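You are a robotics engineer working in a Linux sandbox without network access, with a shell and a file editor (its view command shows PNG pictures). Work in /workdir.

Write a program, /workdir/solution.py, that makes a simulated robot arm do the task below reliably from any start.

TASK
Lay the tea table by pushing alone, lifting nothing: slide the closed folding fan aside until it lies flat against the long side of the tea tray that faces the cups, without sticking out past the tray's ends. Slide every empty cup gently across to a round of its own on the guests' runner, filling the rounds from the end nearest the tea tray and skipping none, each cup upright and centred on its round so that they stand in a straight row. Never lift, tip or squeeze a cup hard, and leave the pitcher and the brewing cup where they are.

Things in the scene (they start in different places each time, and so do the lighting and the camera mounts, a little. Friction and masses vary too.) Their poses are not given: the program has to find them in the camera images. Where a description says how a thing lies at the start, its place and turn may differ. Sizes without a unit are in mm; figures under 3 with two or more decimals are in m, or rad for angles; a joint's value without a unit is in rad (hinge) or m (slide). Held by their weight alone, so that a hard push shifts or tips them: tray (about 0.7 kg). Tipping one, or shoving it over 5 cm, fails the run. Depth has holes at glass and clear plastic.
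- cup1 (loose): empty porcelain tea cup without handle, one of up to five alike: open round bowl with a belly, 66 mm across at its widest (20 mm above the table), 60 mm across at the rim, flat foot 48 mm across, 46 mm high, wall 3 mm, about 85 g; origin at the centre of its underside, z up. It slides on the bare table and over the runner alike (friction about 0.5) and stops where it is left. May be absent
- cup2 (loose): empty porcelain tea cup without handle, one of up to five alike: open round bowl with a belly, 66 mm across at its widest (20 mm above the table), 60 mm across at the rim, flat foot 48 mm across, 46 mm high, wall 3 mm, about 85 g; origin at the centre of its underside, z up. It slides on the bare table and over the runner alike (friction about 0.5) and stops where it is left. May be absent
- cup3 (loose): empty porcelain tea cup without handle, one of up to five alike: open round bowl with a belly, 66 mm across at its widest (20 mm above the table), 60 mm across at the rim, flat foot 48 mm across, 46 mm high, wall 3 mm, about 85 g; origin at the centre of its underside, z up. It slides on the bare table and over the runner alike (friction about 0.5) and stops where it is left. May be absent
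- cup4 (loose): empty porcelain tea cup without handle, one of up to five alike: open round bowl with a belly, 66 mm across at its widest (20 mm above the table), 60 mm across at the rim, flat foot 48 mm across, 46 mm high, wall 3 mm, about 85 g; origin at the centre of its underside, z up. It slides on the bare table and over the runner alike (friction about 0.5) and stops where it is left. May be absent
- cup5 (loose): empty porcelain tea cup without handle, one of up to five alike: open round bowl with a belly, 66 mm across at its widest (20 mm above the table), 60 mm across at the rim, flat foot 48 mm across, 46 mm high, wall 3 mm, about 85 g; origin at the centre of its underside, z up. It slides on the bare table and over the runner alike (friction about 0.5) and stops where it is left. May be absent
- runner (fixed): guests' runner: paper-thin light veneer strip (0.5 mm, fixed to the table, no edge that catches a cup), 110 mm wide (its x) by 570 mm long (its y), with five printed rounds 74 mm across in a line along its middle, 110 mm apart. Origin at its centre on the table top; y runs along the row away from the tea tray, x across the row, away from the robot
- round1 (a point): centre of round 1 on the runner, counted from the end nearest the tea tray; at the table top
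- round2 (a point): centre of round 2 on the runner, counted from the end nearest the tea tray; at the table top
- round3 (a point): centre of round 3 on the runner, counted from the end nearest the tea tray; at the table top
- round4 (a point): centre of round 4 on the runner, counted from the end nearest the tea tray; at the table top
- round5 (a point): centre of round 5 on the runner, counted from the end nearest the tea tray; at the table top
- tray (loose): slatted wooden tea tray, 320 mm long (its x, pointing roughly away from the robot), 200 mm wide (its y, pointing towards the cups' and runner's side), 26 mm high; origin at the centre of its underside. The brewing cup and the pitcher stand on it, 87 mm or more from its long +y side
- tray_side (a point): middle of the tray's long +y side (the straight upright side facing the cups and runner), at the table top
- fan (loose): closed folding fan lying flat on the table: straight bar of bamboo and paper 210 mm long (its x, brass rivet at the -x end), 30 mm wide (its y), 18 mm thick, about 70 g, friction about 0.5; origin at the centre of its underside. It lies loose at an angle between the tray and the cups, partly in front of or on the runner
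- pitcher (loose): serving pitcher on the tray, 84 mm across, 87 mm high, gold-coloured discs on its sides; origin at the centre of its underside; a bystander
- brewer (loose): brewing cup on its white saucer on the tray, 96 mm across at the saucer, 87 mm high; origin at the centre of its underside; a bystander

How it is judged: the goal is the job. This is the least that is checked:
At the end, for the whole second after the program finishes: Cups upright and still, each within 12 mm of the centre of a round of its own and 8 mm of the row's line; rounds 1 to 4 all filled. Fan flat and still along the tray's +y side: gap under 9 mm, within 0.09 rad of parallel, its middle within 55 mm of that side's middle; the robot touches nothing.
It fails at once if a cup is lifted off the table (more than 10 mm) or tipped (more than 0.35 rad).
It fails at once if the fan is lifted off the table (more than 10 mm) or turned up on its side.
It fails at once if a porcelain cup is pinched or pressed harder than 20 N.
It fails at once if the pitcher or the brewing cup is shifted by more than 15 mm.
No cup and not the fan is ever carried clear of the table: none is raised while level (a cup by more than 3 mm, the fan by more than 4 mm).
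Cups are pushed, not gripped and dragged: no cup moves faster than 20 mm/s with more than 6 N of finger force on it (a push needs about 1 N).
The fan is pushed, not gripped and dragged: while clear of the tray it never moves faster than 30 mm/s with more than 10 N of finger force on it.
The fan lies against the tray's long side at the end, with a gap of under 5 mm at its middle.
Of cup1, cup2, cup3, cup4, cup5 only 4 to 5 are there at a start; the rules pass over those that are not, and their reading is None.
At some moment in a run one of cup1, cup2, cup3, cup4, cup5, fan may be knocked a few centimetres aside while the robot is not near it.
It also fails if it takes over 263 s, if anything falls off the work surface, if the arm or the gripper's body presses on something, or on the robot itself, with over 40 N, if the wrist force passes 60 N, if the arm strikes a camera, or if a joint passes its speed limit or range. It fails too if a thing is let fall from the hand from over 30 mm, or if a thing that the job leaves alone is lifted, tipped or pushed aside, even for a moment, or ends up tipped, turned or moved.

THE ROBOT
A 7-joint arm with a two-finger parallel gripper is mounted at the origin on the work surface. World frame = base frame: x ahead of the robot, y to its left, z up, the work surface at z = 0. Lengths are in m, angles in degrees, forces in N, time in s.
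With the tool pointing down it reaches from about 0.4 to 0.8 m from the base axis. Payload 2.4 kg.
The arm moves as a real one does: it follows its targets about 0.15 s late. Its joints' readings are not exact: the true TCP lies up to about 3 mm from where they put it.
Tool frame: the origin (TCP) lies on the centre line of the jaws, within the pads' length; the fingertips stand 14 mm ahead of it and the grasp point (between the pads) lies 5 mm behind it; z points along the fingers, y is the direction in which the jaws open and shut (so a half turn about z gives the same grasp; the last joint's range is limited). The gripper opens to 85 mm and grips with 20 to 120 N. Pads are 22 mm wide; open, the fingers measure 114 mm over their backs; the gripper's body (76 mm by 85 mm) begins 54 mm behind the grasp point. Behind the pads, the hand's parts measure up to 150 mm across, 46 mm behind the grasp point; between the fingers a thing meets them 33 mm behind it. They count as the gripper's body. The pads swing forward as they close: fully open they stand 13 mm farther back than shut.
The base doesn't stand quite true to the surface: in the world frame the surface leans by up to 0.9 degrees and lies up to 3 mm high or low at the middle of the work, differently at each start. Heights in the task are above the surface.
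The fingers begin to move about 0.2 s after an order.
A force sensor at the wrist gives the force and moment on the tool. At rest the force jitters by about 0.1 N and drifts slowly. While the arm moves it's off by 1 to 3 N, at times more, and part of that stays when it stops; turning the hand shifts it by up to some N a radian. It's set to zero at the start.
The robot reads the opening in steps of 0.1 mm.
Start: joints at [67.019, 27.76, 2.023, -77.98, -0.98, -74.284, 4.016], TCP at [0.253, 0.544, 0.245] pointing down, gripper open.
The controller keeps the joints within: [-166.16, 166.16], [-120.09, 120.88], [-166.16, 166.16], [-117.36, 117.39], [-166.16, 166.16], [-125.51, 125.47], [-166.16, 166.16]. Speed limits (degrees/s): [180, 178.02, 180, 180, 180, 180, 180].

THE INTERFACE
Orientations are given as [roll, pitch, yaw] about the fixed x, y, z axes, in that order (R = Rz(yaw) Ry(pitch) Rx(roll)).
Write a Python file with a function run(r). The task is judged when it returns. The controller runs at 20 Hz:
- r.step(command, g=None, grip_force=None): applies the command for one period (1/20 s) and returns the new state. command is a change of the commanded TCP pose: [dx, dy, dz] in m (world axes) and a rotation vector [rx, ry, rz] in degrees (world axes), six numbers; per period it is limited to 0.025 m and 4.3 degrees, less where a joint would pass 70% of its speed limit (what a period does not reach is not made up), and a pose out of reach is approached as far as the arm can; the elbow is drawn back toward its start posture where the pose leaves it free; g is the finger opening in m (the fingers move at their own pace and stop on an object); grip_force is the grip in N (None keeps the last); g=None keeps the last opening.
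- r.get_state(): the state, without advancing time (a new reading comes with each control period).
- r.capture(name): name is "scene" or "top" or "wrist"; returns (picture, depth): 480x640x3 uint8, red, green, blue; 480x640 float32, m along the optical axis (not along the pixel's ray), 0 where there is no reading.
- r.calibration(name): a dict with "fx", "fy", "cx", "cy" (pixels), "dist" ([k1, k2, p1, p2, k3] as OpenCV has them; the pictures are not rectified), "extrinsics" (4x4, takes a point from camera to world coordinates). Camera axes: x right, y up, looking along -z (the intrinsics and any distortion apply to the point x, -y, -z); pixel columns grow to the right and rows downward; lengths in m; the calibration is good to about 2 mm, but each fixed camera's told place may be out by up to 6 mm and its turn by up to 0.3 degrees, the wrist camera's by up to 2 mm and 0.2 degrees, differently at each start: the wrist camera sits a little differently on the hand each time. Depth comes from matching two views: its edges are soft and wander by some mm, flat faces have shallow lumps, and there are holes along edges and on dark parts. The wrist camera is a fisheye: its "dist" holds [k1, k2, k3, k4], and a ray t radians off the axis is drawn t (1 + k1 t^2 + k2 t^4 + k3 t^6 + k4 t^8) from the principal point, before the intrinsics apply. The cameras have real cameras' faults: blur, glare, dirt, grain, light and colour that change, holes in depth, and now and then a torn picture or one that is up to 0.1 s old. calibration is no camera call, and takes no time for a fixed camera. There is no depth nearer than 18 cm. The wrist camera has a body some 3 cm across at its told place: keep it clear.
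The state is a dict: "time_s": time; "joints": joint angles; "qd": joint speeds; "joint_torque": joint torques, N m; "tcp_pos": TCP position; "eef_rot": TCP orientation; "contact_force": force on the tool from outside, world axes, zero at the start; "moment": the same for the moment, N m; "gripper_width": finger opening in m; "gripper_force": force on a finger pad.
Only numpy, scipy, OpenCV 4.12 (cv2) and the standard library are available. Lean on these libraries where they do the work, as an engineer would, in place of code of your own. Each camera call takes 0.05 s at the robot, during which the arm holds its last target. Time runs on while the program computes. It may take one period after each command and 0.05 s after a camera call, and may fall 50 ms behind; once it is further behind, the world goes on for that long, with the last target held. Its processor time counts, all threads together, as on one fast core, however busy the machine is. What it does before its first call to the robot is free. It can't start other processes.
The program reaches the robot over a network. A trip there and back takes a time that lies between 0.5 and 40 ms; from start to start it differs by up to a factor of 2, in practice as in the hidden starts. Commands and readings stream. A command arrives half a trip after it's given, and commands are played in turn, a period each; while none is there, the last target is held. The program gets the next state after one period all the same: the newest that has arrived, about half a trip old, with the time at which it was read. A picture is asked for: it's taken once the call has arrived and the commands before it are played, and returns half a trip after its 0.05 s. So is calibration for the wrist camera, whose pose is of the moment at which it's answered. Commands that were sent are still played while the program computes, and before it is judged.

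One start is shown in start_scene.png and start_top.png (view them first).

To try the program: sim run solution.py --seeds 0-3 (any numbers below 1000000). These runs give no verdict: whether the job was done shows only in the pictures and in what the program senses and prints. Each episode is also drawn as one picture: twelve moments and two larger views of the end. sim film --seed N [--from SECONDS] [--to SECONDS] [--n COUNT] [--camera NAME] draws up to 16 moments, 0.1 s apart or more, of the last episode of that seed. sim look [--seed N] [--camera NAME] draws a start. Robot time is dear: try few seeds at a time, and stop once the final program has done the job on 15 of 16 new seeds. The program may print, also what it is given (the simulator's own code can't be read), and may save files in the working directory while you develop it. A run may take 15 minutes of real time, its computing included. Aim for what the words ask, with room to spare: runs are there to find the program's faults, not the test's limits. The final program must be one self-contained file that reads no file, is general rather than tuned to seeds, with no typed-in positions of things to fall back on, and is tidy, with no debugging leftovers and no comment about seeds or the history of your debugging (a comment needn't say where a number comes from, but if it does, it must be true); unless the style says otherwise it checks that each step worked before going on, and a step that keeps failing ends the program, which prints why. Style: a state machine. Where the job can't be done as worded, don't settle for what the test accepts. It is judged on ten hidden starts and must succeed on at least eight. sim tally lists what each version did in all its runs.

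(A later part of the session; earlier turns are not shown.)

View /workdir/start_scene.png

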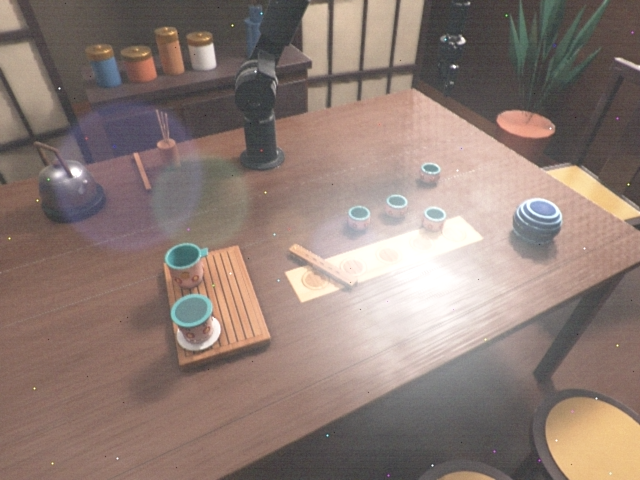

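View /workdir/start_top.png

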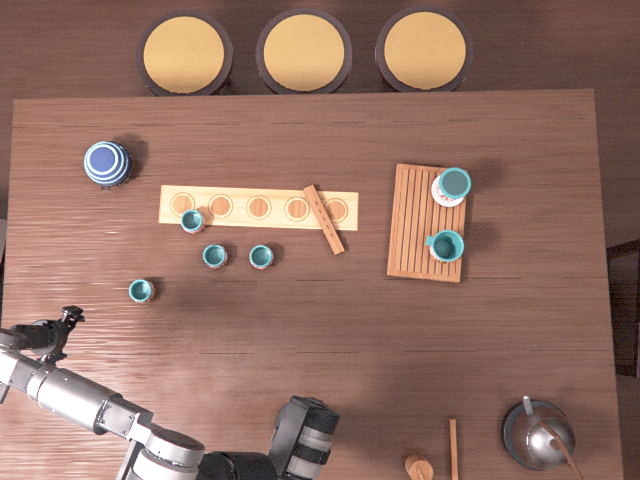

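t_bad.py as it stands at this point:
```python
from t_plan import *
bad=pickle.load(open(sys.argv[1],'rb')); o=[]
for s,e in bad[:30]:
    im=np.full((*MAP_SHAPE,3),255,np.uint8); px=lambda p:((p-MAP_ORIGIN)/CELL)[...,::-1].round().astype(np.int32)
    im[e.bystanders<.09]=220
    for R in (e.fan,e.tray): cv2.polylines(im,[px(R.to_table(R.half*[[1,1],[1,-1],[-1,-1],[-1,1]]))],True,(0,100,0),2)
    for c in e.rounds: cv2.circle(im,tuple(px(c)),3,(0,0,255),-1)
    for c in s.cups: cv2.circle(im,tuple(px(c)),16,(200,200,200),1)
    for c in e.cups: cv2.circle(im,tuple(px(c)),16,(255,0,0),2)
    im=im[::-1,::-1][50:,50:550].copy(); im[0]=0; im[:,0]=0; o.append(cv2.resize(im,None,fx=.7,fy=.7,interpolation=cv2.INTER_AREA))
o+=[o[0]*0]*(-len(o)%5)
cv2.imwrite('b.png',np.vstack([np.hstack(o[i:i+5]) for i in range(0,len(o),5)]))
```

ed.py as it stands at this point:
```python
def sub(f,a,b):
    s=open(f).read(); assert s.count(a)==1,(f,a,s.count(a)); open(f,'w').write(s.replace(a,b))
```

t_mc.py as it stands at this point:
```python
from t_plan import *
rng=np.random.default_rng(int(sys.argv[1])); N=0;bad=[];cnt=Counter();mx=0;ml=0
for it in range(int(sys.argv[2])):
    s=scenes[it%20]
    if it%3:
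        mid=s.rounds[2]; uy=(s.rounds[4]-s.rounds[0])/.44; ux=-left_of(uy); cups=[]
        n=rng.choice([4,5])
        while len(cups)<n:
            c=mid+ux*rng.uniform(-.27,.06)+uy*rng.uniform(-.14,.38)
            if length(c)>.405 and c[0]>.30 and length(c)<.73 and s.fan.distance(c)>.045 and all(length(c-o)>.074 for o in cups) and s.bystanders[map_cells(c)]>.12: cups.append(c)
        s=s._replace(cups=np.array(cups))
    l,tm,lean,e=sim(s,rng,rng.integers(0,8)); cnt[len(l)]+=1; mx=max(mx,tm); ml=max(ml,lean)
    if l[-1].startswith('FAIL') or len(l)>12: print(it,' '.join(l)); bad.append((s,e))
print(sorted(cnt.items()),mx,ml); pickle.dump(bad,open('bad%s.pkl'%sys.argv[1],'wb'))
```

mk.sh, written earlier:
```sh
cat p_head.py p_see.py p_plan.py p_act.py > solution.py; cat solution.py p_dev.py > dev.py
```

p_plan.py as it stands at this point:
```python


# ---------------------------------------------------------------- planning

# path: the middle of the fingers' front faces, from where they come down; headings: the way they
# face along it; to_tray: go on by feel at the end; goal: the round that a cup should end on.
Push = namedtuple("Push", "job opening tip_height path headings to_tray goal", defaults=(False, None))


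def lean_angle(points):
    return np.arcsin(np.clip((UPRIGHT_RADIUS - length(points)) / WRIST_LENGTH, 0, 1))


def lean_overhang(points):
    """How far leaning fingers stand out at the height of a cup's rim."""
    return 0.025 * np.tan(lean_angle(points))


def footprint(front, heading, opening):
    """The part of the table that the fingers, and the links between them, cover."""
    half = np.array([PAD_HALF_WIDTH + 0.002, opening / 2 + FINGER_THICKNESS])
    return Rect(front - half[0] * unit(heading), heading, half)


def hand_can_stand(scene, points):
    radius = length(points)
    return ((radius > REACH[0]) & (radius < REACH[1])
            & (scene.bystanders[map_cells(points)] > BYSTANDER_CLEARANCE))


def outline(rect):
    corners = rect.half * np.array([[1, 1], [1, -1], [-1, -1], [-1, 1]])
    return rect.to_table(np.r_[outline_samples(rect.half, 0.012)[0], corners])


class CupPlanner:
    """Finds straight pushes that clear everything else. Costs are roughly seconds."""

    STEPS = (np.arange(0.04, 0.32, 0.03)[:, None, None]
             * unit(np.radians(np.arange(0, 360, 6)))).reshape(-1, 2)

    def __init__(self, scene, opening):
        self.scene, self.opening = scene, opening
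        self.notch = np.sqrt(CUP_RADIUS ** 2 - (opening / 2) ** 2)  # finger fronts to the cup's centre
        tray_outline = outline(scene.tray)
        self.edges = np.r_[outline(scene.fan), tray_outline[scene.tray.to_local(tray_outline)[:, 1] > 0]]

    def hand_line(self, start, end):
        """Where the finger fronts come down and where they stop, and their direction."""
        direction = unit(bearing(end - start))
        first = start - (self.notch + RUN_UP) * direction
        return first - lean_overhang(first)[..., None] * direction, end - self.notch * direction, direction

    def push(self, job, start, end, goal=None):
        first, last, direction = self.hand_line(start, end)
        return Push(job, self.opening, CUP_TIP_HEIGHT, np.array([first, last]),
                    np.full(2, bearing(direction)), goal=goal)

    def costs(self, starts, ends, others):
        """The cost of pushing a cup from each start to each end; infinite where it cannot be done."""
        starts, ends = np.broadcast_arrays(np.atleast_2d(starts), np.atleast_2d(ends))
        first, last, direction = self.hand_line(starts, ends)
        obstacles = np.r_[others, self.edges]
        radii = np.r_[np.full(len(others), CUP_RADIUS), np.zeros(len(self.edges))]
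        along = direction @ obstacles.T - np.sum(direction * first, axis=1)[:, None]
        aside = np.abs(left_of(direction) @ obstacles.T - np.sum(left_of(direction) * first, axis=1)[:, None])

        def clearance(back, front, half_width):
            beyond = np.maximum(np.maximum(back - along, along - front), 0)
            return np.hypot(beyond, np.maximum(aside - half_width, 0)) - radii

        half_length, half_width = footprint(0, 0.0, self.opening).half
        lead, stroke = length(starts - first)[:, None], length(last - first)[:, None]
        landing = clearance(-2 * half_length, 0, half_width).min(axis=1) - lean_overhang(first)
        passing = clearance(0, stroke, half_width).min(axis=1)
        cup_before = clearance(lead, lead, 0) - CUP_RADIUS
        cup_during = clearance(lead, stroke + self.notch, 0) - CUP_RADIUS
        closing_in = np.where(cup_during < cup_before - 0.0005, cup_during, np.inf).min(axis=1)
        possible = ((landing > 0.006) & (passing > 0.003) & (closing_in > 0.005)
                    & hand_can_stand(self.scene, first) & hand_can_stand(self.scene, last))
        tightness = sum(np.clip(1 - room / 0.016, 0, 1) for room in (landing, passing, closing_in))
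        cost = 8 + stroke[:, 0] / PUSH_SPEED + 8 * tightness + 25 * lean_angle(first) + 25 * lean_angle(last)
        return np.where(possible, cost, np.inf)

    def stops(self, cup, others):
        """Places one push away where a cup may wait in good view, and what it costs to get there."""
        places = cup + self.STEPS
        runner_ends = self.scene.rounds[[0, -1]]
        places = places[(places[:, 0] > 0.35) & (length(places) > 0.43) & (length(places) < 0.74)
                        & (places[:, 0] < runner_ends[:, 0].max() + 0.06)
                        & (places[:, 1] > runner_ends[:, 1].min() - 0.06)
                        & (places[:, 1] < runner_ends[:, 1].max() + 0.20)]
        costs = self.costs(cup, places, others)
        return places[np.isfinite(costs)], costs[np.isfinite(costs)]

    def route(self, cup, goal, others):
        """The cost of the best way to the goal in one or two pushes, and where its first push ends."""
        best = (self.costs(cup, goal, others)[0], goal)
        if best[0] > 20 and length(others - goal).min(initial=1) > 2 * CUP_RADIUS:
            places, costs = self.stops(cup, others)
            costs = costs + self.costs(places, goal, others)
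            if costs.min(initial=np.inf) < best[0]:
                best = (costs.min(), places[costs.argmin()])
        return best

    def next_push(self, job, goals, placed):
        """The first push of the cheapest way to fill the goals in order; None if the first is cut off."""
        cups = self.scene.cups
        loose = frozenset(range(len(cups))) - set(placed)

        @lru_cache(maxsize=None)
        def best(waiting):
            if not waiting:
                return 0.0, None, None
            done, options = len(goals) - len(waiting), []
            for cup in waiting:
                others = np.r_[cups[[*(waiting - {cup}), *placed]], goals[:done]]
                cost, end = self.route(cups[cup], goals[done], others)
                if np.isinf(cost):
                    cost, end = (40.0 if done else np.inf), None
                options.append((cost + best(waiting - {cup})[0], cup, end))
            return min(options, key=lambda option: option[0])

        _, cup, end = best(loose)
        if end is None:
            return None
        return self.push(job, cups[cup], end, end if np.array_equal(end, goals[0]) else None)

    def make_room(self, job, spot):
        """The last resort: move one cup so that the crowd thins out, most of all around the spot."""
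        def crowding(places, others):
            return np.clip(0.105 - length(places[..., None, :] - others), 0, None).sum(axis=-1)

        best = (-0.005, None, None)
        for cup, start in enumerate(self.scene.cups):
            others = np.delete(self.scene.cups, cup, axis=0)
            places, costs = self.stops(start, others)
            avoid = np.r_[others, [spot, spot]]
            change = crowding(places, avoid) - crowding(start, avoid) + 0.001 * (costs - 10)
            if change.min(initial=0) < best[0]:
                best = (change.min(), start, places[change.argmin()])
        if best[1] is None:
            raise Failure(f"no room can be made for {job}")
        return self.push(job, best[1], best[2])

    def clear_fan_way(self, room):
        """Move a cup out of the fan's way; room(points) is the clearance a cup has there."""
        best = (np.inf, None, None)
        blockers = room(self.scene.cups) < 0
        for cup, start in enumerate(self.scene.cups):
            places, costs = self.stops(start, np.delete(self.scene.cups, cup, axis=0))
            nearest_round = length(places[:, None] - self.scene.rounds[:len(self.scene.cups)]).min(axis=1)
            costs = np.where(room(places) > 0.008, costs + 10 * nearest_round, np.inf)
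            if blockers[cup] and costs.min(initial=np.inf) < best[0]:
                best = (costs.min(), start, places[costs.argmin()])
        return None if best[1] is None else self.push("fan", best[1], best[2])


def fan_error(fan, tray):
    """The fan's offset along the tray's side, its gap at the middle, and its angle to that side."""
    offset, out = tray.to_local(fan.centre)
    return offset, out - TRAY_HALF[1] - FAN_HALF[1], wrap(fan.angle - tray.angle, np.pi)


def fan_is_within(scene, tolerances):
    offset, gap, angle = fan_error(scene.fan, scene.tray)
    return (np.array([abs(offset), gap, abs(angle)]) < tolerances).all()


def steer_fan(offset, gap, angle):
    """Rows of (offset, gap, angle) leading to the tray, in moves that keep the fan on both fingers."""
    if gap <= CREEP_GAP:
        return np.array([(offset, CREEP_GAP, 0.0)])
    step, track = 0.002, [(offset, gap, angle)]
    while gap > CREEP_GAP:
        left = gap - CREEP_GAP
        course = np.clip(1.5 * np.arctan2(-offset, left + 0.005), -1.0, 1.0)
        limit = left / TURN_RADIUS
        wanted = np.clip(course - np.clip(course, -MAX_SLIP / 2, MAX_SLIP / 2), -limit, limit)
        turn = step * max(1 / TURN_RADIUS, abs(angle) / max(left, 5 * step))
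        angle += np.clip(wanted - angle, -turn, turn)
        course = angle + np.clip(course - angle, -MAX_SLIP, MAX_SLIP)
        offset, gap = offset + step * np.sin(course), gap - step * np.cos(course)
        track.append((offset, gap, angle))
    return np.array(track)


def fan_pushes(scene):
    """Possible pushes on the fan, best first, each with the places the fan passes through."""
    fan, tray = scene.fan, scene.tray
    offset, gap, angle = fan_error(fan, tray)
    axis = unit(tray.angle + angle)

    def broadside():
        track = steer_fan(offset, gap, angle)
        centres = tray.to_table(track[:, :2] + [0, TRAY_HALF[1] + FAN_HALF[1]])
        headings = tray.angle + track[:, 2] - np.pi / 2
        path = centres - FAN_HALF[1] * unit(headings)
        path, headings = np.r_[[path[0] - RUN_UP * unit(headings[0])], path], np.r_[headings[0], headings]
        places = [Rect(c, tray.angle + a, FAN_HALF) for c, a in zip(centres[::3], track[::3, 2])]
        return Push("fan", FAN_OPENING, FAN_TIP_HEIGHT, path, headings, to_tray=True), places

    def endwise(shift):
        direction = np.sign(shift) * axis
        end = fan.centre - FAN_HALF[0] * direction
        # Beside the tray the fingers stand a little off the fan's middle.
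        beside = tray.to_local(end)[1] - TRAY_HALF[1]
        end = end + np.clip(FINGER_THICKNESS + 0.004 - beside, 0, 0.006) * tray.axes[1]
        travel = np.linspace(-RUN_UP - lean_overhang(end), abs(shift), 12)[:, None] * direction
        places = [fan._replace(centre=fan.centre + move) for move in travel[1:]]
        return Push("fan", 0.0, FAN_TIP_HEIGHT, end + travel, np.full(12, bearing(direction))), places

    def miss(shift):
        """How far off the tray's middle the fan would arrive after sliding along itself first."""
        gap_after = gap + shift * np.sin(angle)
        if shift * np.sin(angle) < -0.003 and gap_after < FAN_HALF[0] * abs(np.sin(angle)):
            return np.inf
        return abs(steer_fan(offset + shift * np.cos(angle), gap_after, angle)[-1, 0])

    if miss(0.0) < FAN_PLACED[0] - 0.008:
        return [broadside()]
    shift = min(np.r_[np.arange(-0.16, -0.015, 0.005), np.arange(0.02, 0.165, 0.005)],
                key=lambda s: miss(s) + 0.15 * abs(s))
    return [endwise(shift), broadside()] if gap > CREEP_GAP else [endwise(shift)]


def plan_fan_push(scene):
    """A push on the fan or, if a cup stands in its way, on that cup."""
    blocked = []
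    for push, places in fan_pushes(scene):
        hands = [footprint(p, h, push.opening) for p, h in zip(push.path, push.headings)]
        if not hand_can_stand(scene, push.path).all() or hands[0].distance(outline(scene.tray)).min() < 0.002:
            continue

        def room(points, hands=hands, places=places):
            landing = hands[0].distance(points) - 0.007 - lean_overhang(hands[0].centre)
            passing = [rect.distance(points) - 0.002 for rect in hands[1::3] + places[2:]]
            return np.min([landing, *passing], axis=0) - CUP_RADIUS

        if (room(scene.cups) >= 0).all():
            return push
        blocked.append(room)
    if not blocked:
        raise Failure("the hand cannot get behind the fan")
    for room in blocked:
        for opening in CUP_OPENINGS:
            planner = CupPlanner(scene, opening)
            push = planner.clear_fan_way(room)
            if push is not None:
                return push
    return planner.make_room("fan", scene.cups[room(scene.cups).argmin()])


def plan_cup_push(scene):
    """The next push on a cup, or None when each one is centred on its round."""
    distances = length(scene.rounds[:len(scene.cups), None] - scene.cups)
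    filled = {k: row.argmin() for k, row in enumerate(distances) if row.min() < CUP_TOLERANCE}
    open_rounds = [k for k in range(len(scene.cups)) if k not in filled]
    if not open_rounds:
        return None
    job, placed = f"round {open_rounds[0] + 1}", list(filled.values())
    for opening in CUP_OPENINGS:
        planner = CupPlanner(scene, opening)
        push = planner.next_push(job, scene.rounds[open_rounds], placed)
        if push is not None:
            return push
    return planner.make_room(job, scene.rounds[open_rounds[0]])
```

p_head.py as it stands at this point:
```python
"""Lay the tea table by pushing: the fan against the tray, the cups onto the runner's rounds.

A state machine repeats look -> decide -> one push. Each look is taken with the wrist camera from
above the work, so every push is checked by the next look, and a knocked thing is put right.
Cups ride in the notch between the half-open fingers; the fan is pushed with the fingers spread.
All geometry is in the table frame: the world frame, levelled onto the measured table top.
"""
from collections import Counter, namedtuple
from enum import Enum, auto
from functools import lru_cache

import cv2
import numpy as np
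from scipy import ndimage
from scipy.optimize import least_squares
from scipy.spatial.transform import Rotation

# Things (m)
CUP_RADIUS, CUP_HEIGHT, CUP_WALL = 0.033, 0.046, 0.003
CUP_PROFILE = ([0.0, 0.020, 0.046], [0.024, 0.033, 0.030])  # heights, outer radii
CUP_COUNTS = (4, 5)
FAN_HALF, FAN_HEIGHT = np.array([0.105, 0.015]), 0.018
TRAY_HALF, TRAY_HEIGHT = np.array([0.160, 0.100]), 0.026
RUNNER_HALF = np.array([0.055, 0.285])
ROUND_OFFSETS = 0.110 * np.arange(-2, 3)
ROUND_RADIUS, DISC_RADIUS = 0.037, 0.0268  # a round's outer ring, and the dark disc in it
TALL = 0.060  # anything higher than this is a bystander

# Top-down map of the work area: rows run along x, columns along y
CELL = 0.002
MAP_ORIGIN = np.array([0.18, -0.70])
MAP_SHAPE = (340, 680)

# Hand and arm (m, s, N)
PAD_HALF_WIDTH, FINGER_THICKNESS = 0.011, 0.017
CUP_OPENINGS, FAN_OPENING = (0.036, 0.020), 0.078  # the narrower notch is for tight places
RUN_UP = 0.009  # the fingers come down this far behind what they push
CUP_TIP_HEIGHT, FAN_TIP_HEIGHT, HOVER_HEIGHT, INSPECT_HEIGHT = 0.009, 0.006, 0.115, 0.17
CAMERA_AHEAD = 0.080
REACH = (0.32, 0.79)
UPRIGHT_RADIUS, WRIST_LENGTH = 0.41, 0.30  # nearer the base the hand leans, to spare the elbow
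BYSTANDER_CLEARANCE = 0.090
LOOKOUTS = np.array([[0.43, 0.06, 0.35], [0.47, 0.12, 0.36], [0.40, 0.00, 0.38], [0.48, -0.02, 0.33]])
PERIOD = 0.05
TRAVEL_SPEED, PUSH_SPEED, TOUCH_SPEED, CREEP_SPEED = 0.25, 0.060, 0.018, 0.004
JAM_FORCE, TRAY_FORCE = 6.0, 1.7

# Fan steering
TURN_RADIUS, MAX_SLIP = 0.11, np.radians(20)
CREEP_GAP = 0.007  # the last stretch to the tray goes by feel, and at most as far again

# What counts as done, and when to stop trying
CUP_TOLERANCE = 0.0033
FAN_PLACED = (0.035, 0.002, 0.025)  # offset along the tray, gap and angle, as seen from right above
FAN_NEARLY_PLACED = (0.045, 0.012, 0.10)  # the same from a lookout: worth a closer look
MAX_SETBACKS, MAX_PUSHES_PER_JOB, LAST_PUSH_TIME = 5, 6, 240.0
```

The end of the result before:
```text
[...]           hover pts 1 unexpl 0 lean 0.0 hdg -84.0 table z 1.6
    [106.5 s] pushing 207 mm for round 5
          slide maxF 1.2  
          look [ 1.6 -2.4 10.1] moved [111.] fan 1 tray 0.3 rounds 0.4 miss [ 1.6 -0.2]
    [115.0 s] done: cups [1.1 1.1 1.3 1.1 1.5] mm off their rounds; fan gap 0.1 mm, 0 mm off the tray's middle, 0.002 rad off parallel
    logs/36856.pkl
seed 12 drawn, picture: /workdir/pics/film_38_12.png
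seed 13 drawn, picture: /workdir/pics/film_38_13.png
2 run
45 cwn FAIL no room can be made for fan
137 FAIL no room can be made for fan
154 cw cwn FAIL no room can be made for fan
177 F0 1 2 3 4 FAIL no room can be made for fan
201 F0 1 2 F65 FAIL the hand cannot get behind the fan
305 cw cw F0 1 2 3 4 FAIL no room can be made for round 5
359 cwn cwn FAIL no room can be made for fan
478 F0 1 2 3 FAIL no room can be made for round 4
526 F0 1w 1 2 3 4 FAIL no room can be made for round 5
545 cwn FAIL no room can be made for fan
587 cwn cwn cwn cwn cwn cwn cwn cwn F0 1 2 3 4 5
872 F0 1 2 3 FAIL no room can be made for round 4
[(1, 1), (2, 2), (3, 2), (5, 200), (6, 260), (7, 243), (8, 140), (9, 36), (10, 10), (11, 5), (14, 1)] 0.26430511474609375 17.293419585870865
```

```bash
cd /workdir; python3 t_bad.py bad0.pkl; python3 - <<'E'
import pickle,numpy as np
L=pickle.load(open('logs/35386.pkl','rb'))
S=L['steps']; i=[k for k,s in enumerate(S) if s[1]=='feel_for_tray']
for s,n in S[i[-1]-6:i[-1]+12]: print(n,round(s['time_s'],2),(s['tcp_pos']*1000).round(2),s['contact_force'].round(1))
E
```

View /workdir/b.png

```text
feel_for_tray 13.28 [ 439.16 -225.48   12.73] [0.9 1.3 0.4]
feel_for_tray 13.32 [ 439.13 -225.67   12.73] [0.9 1.4 0.4]
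feel_for_tray 13.38 [ 439.12 -225.87   12.73] [0.7 1.4 0.4]
feel_for_tray 13.43 [ 439.1  -226.07   12.74] [0.9 1.3 0.4]
feel_for_tray 13.47 [ 439.07 -226.21   12.73] [0.7 2.2 0.8]
feel_for_tray 13.53 [ 439.09 -226.23   12.71] [0.3 2.8 1.6]
feel_for_tray 13.57 [ 439.09 -226.26   12.7 ] [0.1 3.5 2.1]
withdraw 13.62 [ 439.1  -226.29   12.69] [-0.1  4.4  2.6]
withdraw 13.68 [ 439.11 -226.3    12.7 ] [0.1 3.5 2. ]
withdraw 13.72 [ 439.1  -226.26   12.74] [0.6 2.1 0.8]
withdraw 13.78 [ 439.09 -226.22   12.74] [1.  1.4 0. ]
withdraw 13.82 [ 439.01 -226.13   12.74] [0.8 0.7 0.3]
withdraw 13.88 [ 438.81 -225.73   12.74] [0.9 0.7 0.4]
withdraw 13.93 [ 438.75 -224.88   12.72] [0.7 1.  0.6]
withdraw 13.97 [ 438.83 -223.84   12.71] [1.2 0.7 0. ]
withdraw 14.03 [ 438.97 -222.91   12.79] [1.2 0.8 0.1]
withdraw 14.07 [ 439.3  -222.41   13.29] [ 1.5  0.6 -0. ]
withdraw 14.12 [ 439.38 -221.97   14.69] [ 1.5  0.8 -0.1]
```

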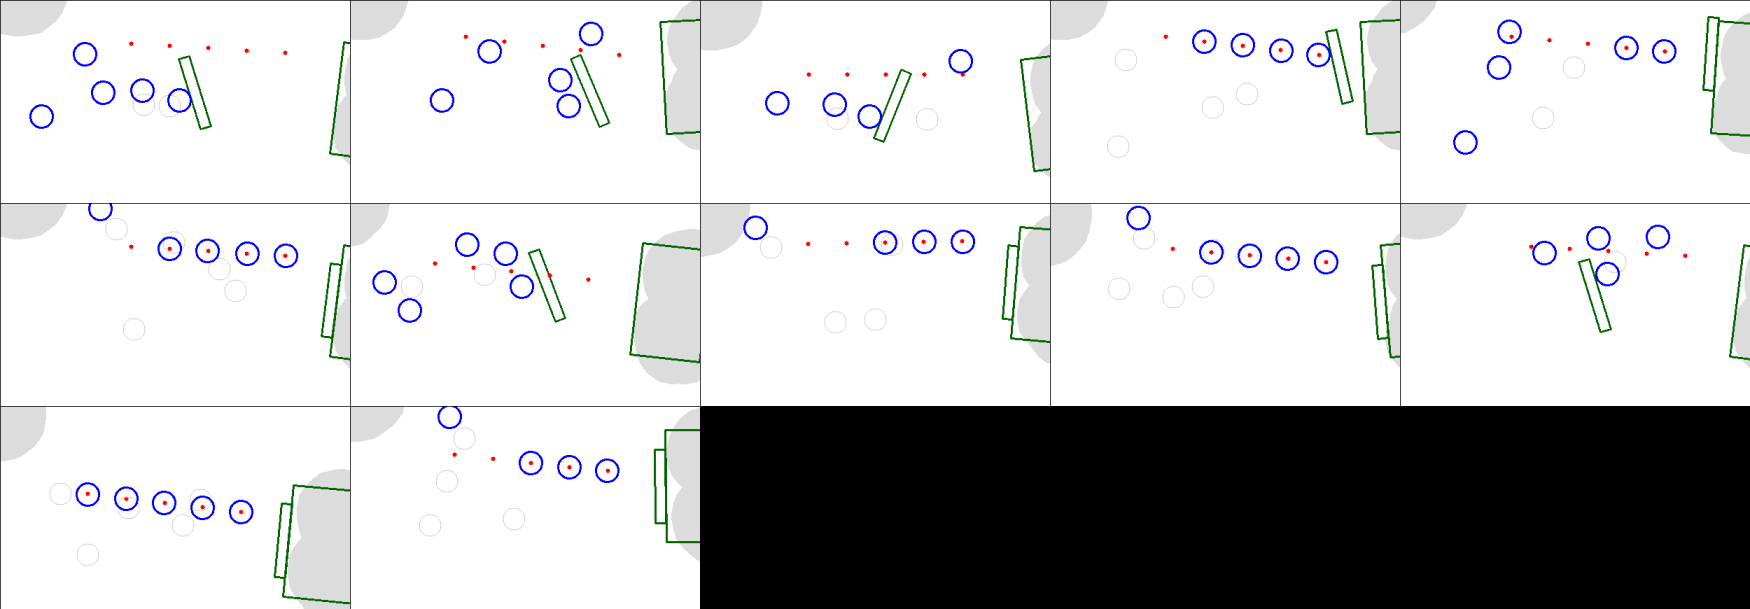

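```bash
cd /workdir; python3 - <<'E'
from ed import sub
f='p_plan.py'
sub(f,'''    STEPS = (np.arange(0.04, 0.32, 0.03)[:, None, None]
             * unit(np.radians(np.arange(0, 360, 6)))).reshape(-1, 2)

''','')
sub(f,'''        tray_outline = outline''','''        directions = unit(scene.fan.angle + np.radians(np.arange(0, 360, 6)))
        self.steps = (np.arange(0.04, 0.32, 0.03)[:, None, None] * directions).reshape(-1, 2)
        tray_outline = outline''')
sub(f,"self.STEPS","self.steps")
sub(f,'''        possible = ((landing > 0.006) & (passing > 0.003) & (closing_in > 0.005)
''','''        possible = ((landing > 0.0055) & (passing > 0.003)
                    & (closing_in > np.minimum(0.005, cup_before.min(axis=1) - 0.001))
''')
sub('p_head.py',"(0.32, 0.79)","(0.32, 0.81)")
sub(f,"0, 0.006) * tray.axes[1]","0, 0.007) * tray.axes[1]")
E
sh mk.sh
cat > force.py <<'E'

_pf,_pc=plan_fan_push,plan_cup_push
_n={'f':0,'c':0}
def plan_fan_push(scene):
    if _n['f']==0:
        p=_pf(scene._replace(tray=scene.tray._replace(centre=scene.tray.to_table([SHIFT,0]))))
        if p.to_tray: _n['f']=1
        return p
    return _pf(scene)
def plan_cup_push(scene):
    global CUP_OPENINGS
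    _n['c']+=1
    if _n['c']==1:
        pl=CupPlanner(scene,.036); best=None
        for k,c in enumerate(scene.cups):
            for a in np.radians(np.arange(0,50,4)):
                e=.365*unit(a); co=pl.costs(c,e,np.delete(scene.cups,k,0))[0]
                if np.isfinite(co) and (best is None or co<best[0]): best=(co,c,e)
        if best: return pl.push('x',best[1],best[2])
    CUP_OPENINGS=(.02,) if _n['c'] in (3,4) else (.036,.02)
    p=_pc(scene)
    if p is not None and p.goal is not None and _n['c'] in (5,6) and length(p.path[1]-p.path[0])>.05:
        return p._replace(path=p.path+([.007,.002] if _n['c']==5 else [0,-.012]),goal=None)
    return p
E
(cat dev.py; echo SHIFT=0.058; cat force.py) > f1.py; (cat dev.py; echo SHIFT=-0.058; cat force.py) > f2.py; rm logs/*
(OMP_NUM_THREADS=1 OPENBLAS_NUM_THREADS=1 python3 t_mc.py 0 900 > mc0.txt 2>&1 &) ; sim run f1.py --seeds 16; sim run f2.py --seeds 17; cat mc0.txt
```

```text
seed 16: ran (117.16 s, 7.06 s of it while the program computed)
  peaks (forces smoothed over 0.04 s; joint_speed as a share of its limit): {'wrist_N': 2.73, 'joint_speed': 0.5}
  printed:
          look [  62.7  109.  -451.8] 
          hover pts 0 unexpl 0 lean 0.0 hdg -111.0 table z -1.1
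    [  8.2 s] pushing 112 mm for fan
          slide maxF 1.5  
          feel_for_tray maxF 2.3 past nominal -2.8 [ 0.1  0.1 -0.  -0.  -0.   0.2  0.1  0.3  1.1  1.7]
          look [57.2 -2.7  5.9] moved [] fan 110 tray 1.7 rounds 0.7
          hover pts 0 unexpl 0 lean 0.0 hdg -175.0 table z -0.4
    [ 21.9 s] pushing 64 mm for fan
          slide maxF 1.3  
          look [-0.2 -1.6 10.2] moved [] fan 57 tray 0.7 rounds 0.2
          inspect [-1.5 -0.1 -0.8]
          look [-0.7 -2.1 18. ] moved [] fan 0 tray 0.4 rounds 0.4
          hover pts 0 unexpl 0 lean 0.0 hdg 162.0 table z 0.1
    [ 37.9 s] pushing 90 mm for x
          slide maxF 0.9  
          look [-0.6 -1.6 12.2] moved [81.] fan 1 tray 0.6 rounds 0.7
          hover pts 1 unexpl 0 lean 16.0 hdg -36.0 table z -0.6
    [ 48.0 s] pushing 309 mm for round 1
          slide maxF 1.6  
          look [-0.1 -1.8 10.1] moved [274.] fan 0 tray 0.5 rounds 0.5 miss [-2.8 -1.6]
          hover pts 0 unexpl 0 lean 0.0 hdg -48.0 table z 0.1
    [ 62.2 s] pushing 192 mm for round 2
          slide maxF 1.2  
          look [-0.  -1.5 14.7] moved [112.] fan 0 tray 0.2 rounds 0.4 miss [-1.5  0.4]
          hover pts 0 unexpl 0 lean 0.0 hdg -68.0 table z 0.8
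    [ 74.6 s] pushing 249 mm for round 3
          slide maxF 1.3  
          look [-0.6 -2.9 22.3] moved [111.] fan 0 tray 1.2 rounds 0.2 miss [0.8 1.1]
          hover pts 3 unexpl 0 lean 0.0 hdg -66.0 table z 1.4
    [ 88.8 s] pushing 335 mm for round 4
          slide maxF 1.0  
          look [-0.1 -2.  15. ] moved [112.] fan 0 tray 0.7 rounds 0.1
          hover pts 0 unexpl 0 lean 0.0 hdg -163.0 table z 1.4
    [103.8 s] pushing 16 mm for round 4
          slide maxF 1.0  
          look [-0.1 -1.9  9.6] moved [6.] fan 0 tray 0.5 rounds 0.1 miss [ 1.9 -1.5]
    [108.1 s] done: cups [3.1 1.4 1.3 2.3] mm off their rounds; fan gap -0.1 mm, -2 mm off the tray's middle, -0.001 rad off parallel
    logs/26955.pkl
seed 16 drawn, picture: /workdir/pics/film_39_16.png
1 run
seed 17: ran (153.5 s, 9.04 s of it while the program computed)
  peaks (forces smoothed over 0.04 s; joint_speed as a share of its limit): {'wrist_N': 3.83, 'joint_speed': 0.49}
  printed:
          look [ 46.3 100.4  11.7] 
          hover pts 0 unexpl 0 lean 0.0 hdg -178.0 table z -0.7
    [  7.7 s] pushing 54 mm for fan
          slide maxF 1.0  
          look [ 1.7 99.8  5. ] moved [] fan 45 tray 0.3 rounds 0.3
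          hover pts 0 unexpl 0 lean 0.0 hdg -88.0 table z -0.9
    [ 18.7 s] pushing 121 mm for fan
          slide maxF 1.3  
          feel_for_tray maxF 2.4 past nominal -2.0 [ 0.3 -0.  -0.1 -0.1  0.3  0.2  0.1  0.1  1.1  1.9]
          look [-54.4  -2.2   7.7] moved [] fan 116 tray 0.6 rounds 0.4
          hover pts 0 unexpl 0 lean 0.0 hdg 2.0 table z -1.6
    [ 32.5 s] pushing 64 mm for fan
          slide maxF 0.9  
          look [ 1.3 -1.   8.5] moved [] fan 56 tray 0.8 rounds 0.5
          inspect [0.1 0.9 1.5]
          look [ 1.8 -1.3 10.6] moved [ 5. 50.] fan 1 tray 0.9 rounds 0.7
          hover pts 0 unexpl 0 lean 0.0 hdg -158.0 table z 0.3
    [ 48.4 s] pushing 134 mm for x
          slide maxF 1.0  
          look [ 0.8 -1.4  8.6] moved [123.] fan 1 tray 0.8 rounds 0.9
          hover pts 2 unexpl 0 lean 0.0 hdg -53.0 table z -0.8
    [ 59.4 s] pushing 216 mm for round 1
          slide maxF 1.4  
          look [ 1.7 -1.6  5.1] moved [209.] fan 0 tray 0.6 rounds 0.8 miss [-0.  -2.4]
          hover pts 0 unexpl 2 lean 15.0 hdg -28.0 table z -0.1
    [ 72.0 s] pushing 355 mm for round 2
          slide maxF 1.6  
          look [ 1.5 -1.3 10.5] moved [112.] fan 0 tray 0.7 rounds 0.4 miss [-0.1 -1. ]
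          hover pts 0 unexpl 3 lean 0.0 hdg -88.0 table z 0.5
    [ 87.7 s] pushing 109 mm for round 3
          slide maxF 1.0  
          look [ 2.  -1.3  9.1] moved [100.] fan 0 tray 0.3 rounds 0.3
          hover pts 6 unexpl 0 lean 0.0 hdg -19.0 table z -0.4
    [ 99.0 s] pushing 243 mm for round 3
          slide maxF 1.0  
          look [ 1.4 -1.1  9. ] moved [114.] fan 1 tray 0.6 rounds 0.7
          hover pts 0 unexpl 0 lean 0.0 hdg -163.0 table z -0.2
    [112.4 s] pushing 17 mm for round 3
          slide maxF 0.8  
          look [ 1.3 -1.4 10.5] moved [7.] fan 1 tray 0.8 rounds 0.7 miss [ 1.5 -1. ]
          hover pts 1 unexpl 0 lean 1.0 hdg -13.0 table z 0.1
    [121.5 s] pushing 311 mm for round 4
          slide maxF 1.1  
          look [ 1.7 -1.2  7.6] moved [112.] fan 0 tray 0.3 rounds 0.4 miss [-0.4  1.3]
          hover pts 0 unexpl 0 lean 0.0 hdg -55.0 table z 1.2
    [136.4 s] pushing 145 mm for round 5
          slide maxF 1.3  
          look [ 2.4 -1.3  6.1] moved [109.] fan 1 tray 0.4 rounds 0.8 miss [-0.6  0.7]
    [143.7 s] done: cups [1.8 0.8 2.2 2.5 1.2] mm off their rounds; fan gap 0.9 mm, 0 mm off the tray's middle, 0.002 rad off parallel
    logs/33999.pkl
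seed 17 drawn, picture: /workdir/pics/film_40_17.png
1 run
449 FAIL no room can be made for fan
466 cw F0 1 2 3 4 FAIL no room can be made for round 5
[(1, 1), (5, 167), (6, 280), (7, 248), (8, 151), (9, 44), (10, 7), (11, 2)] 0.20063138008117676 16.16840645588527
```

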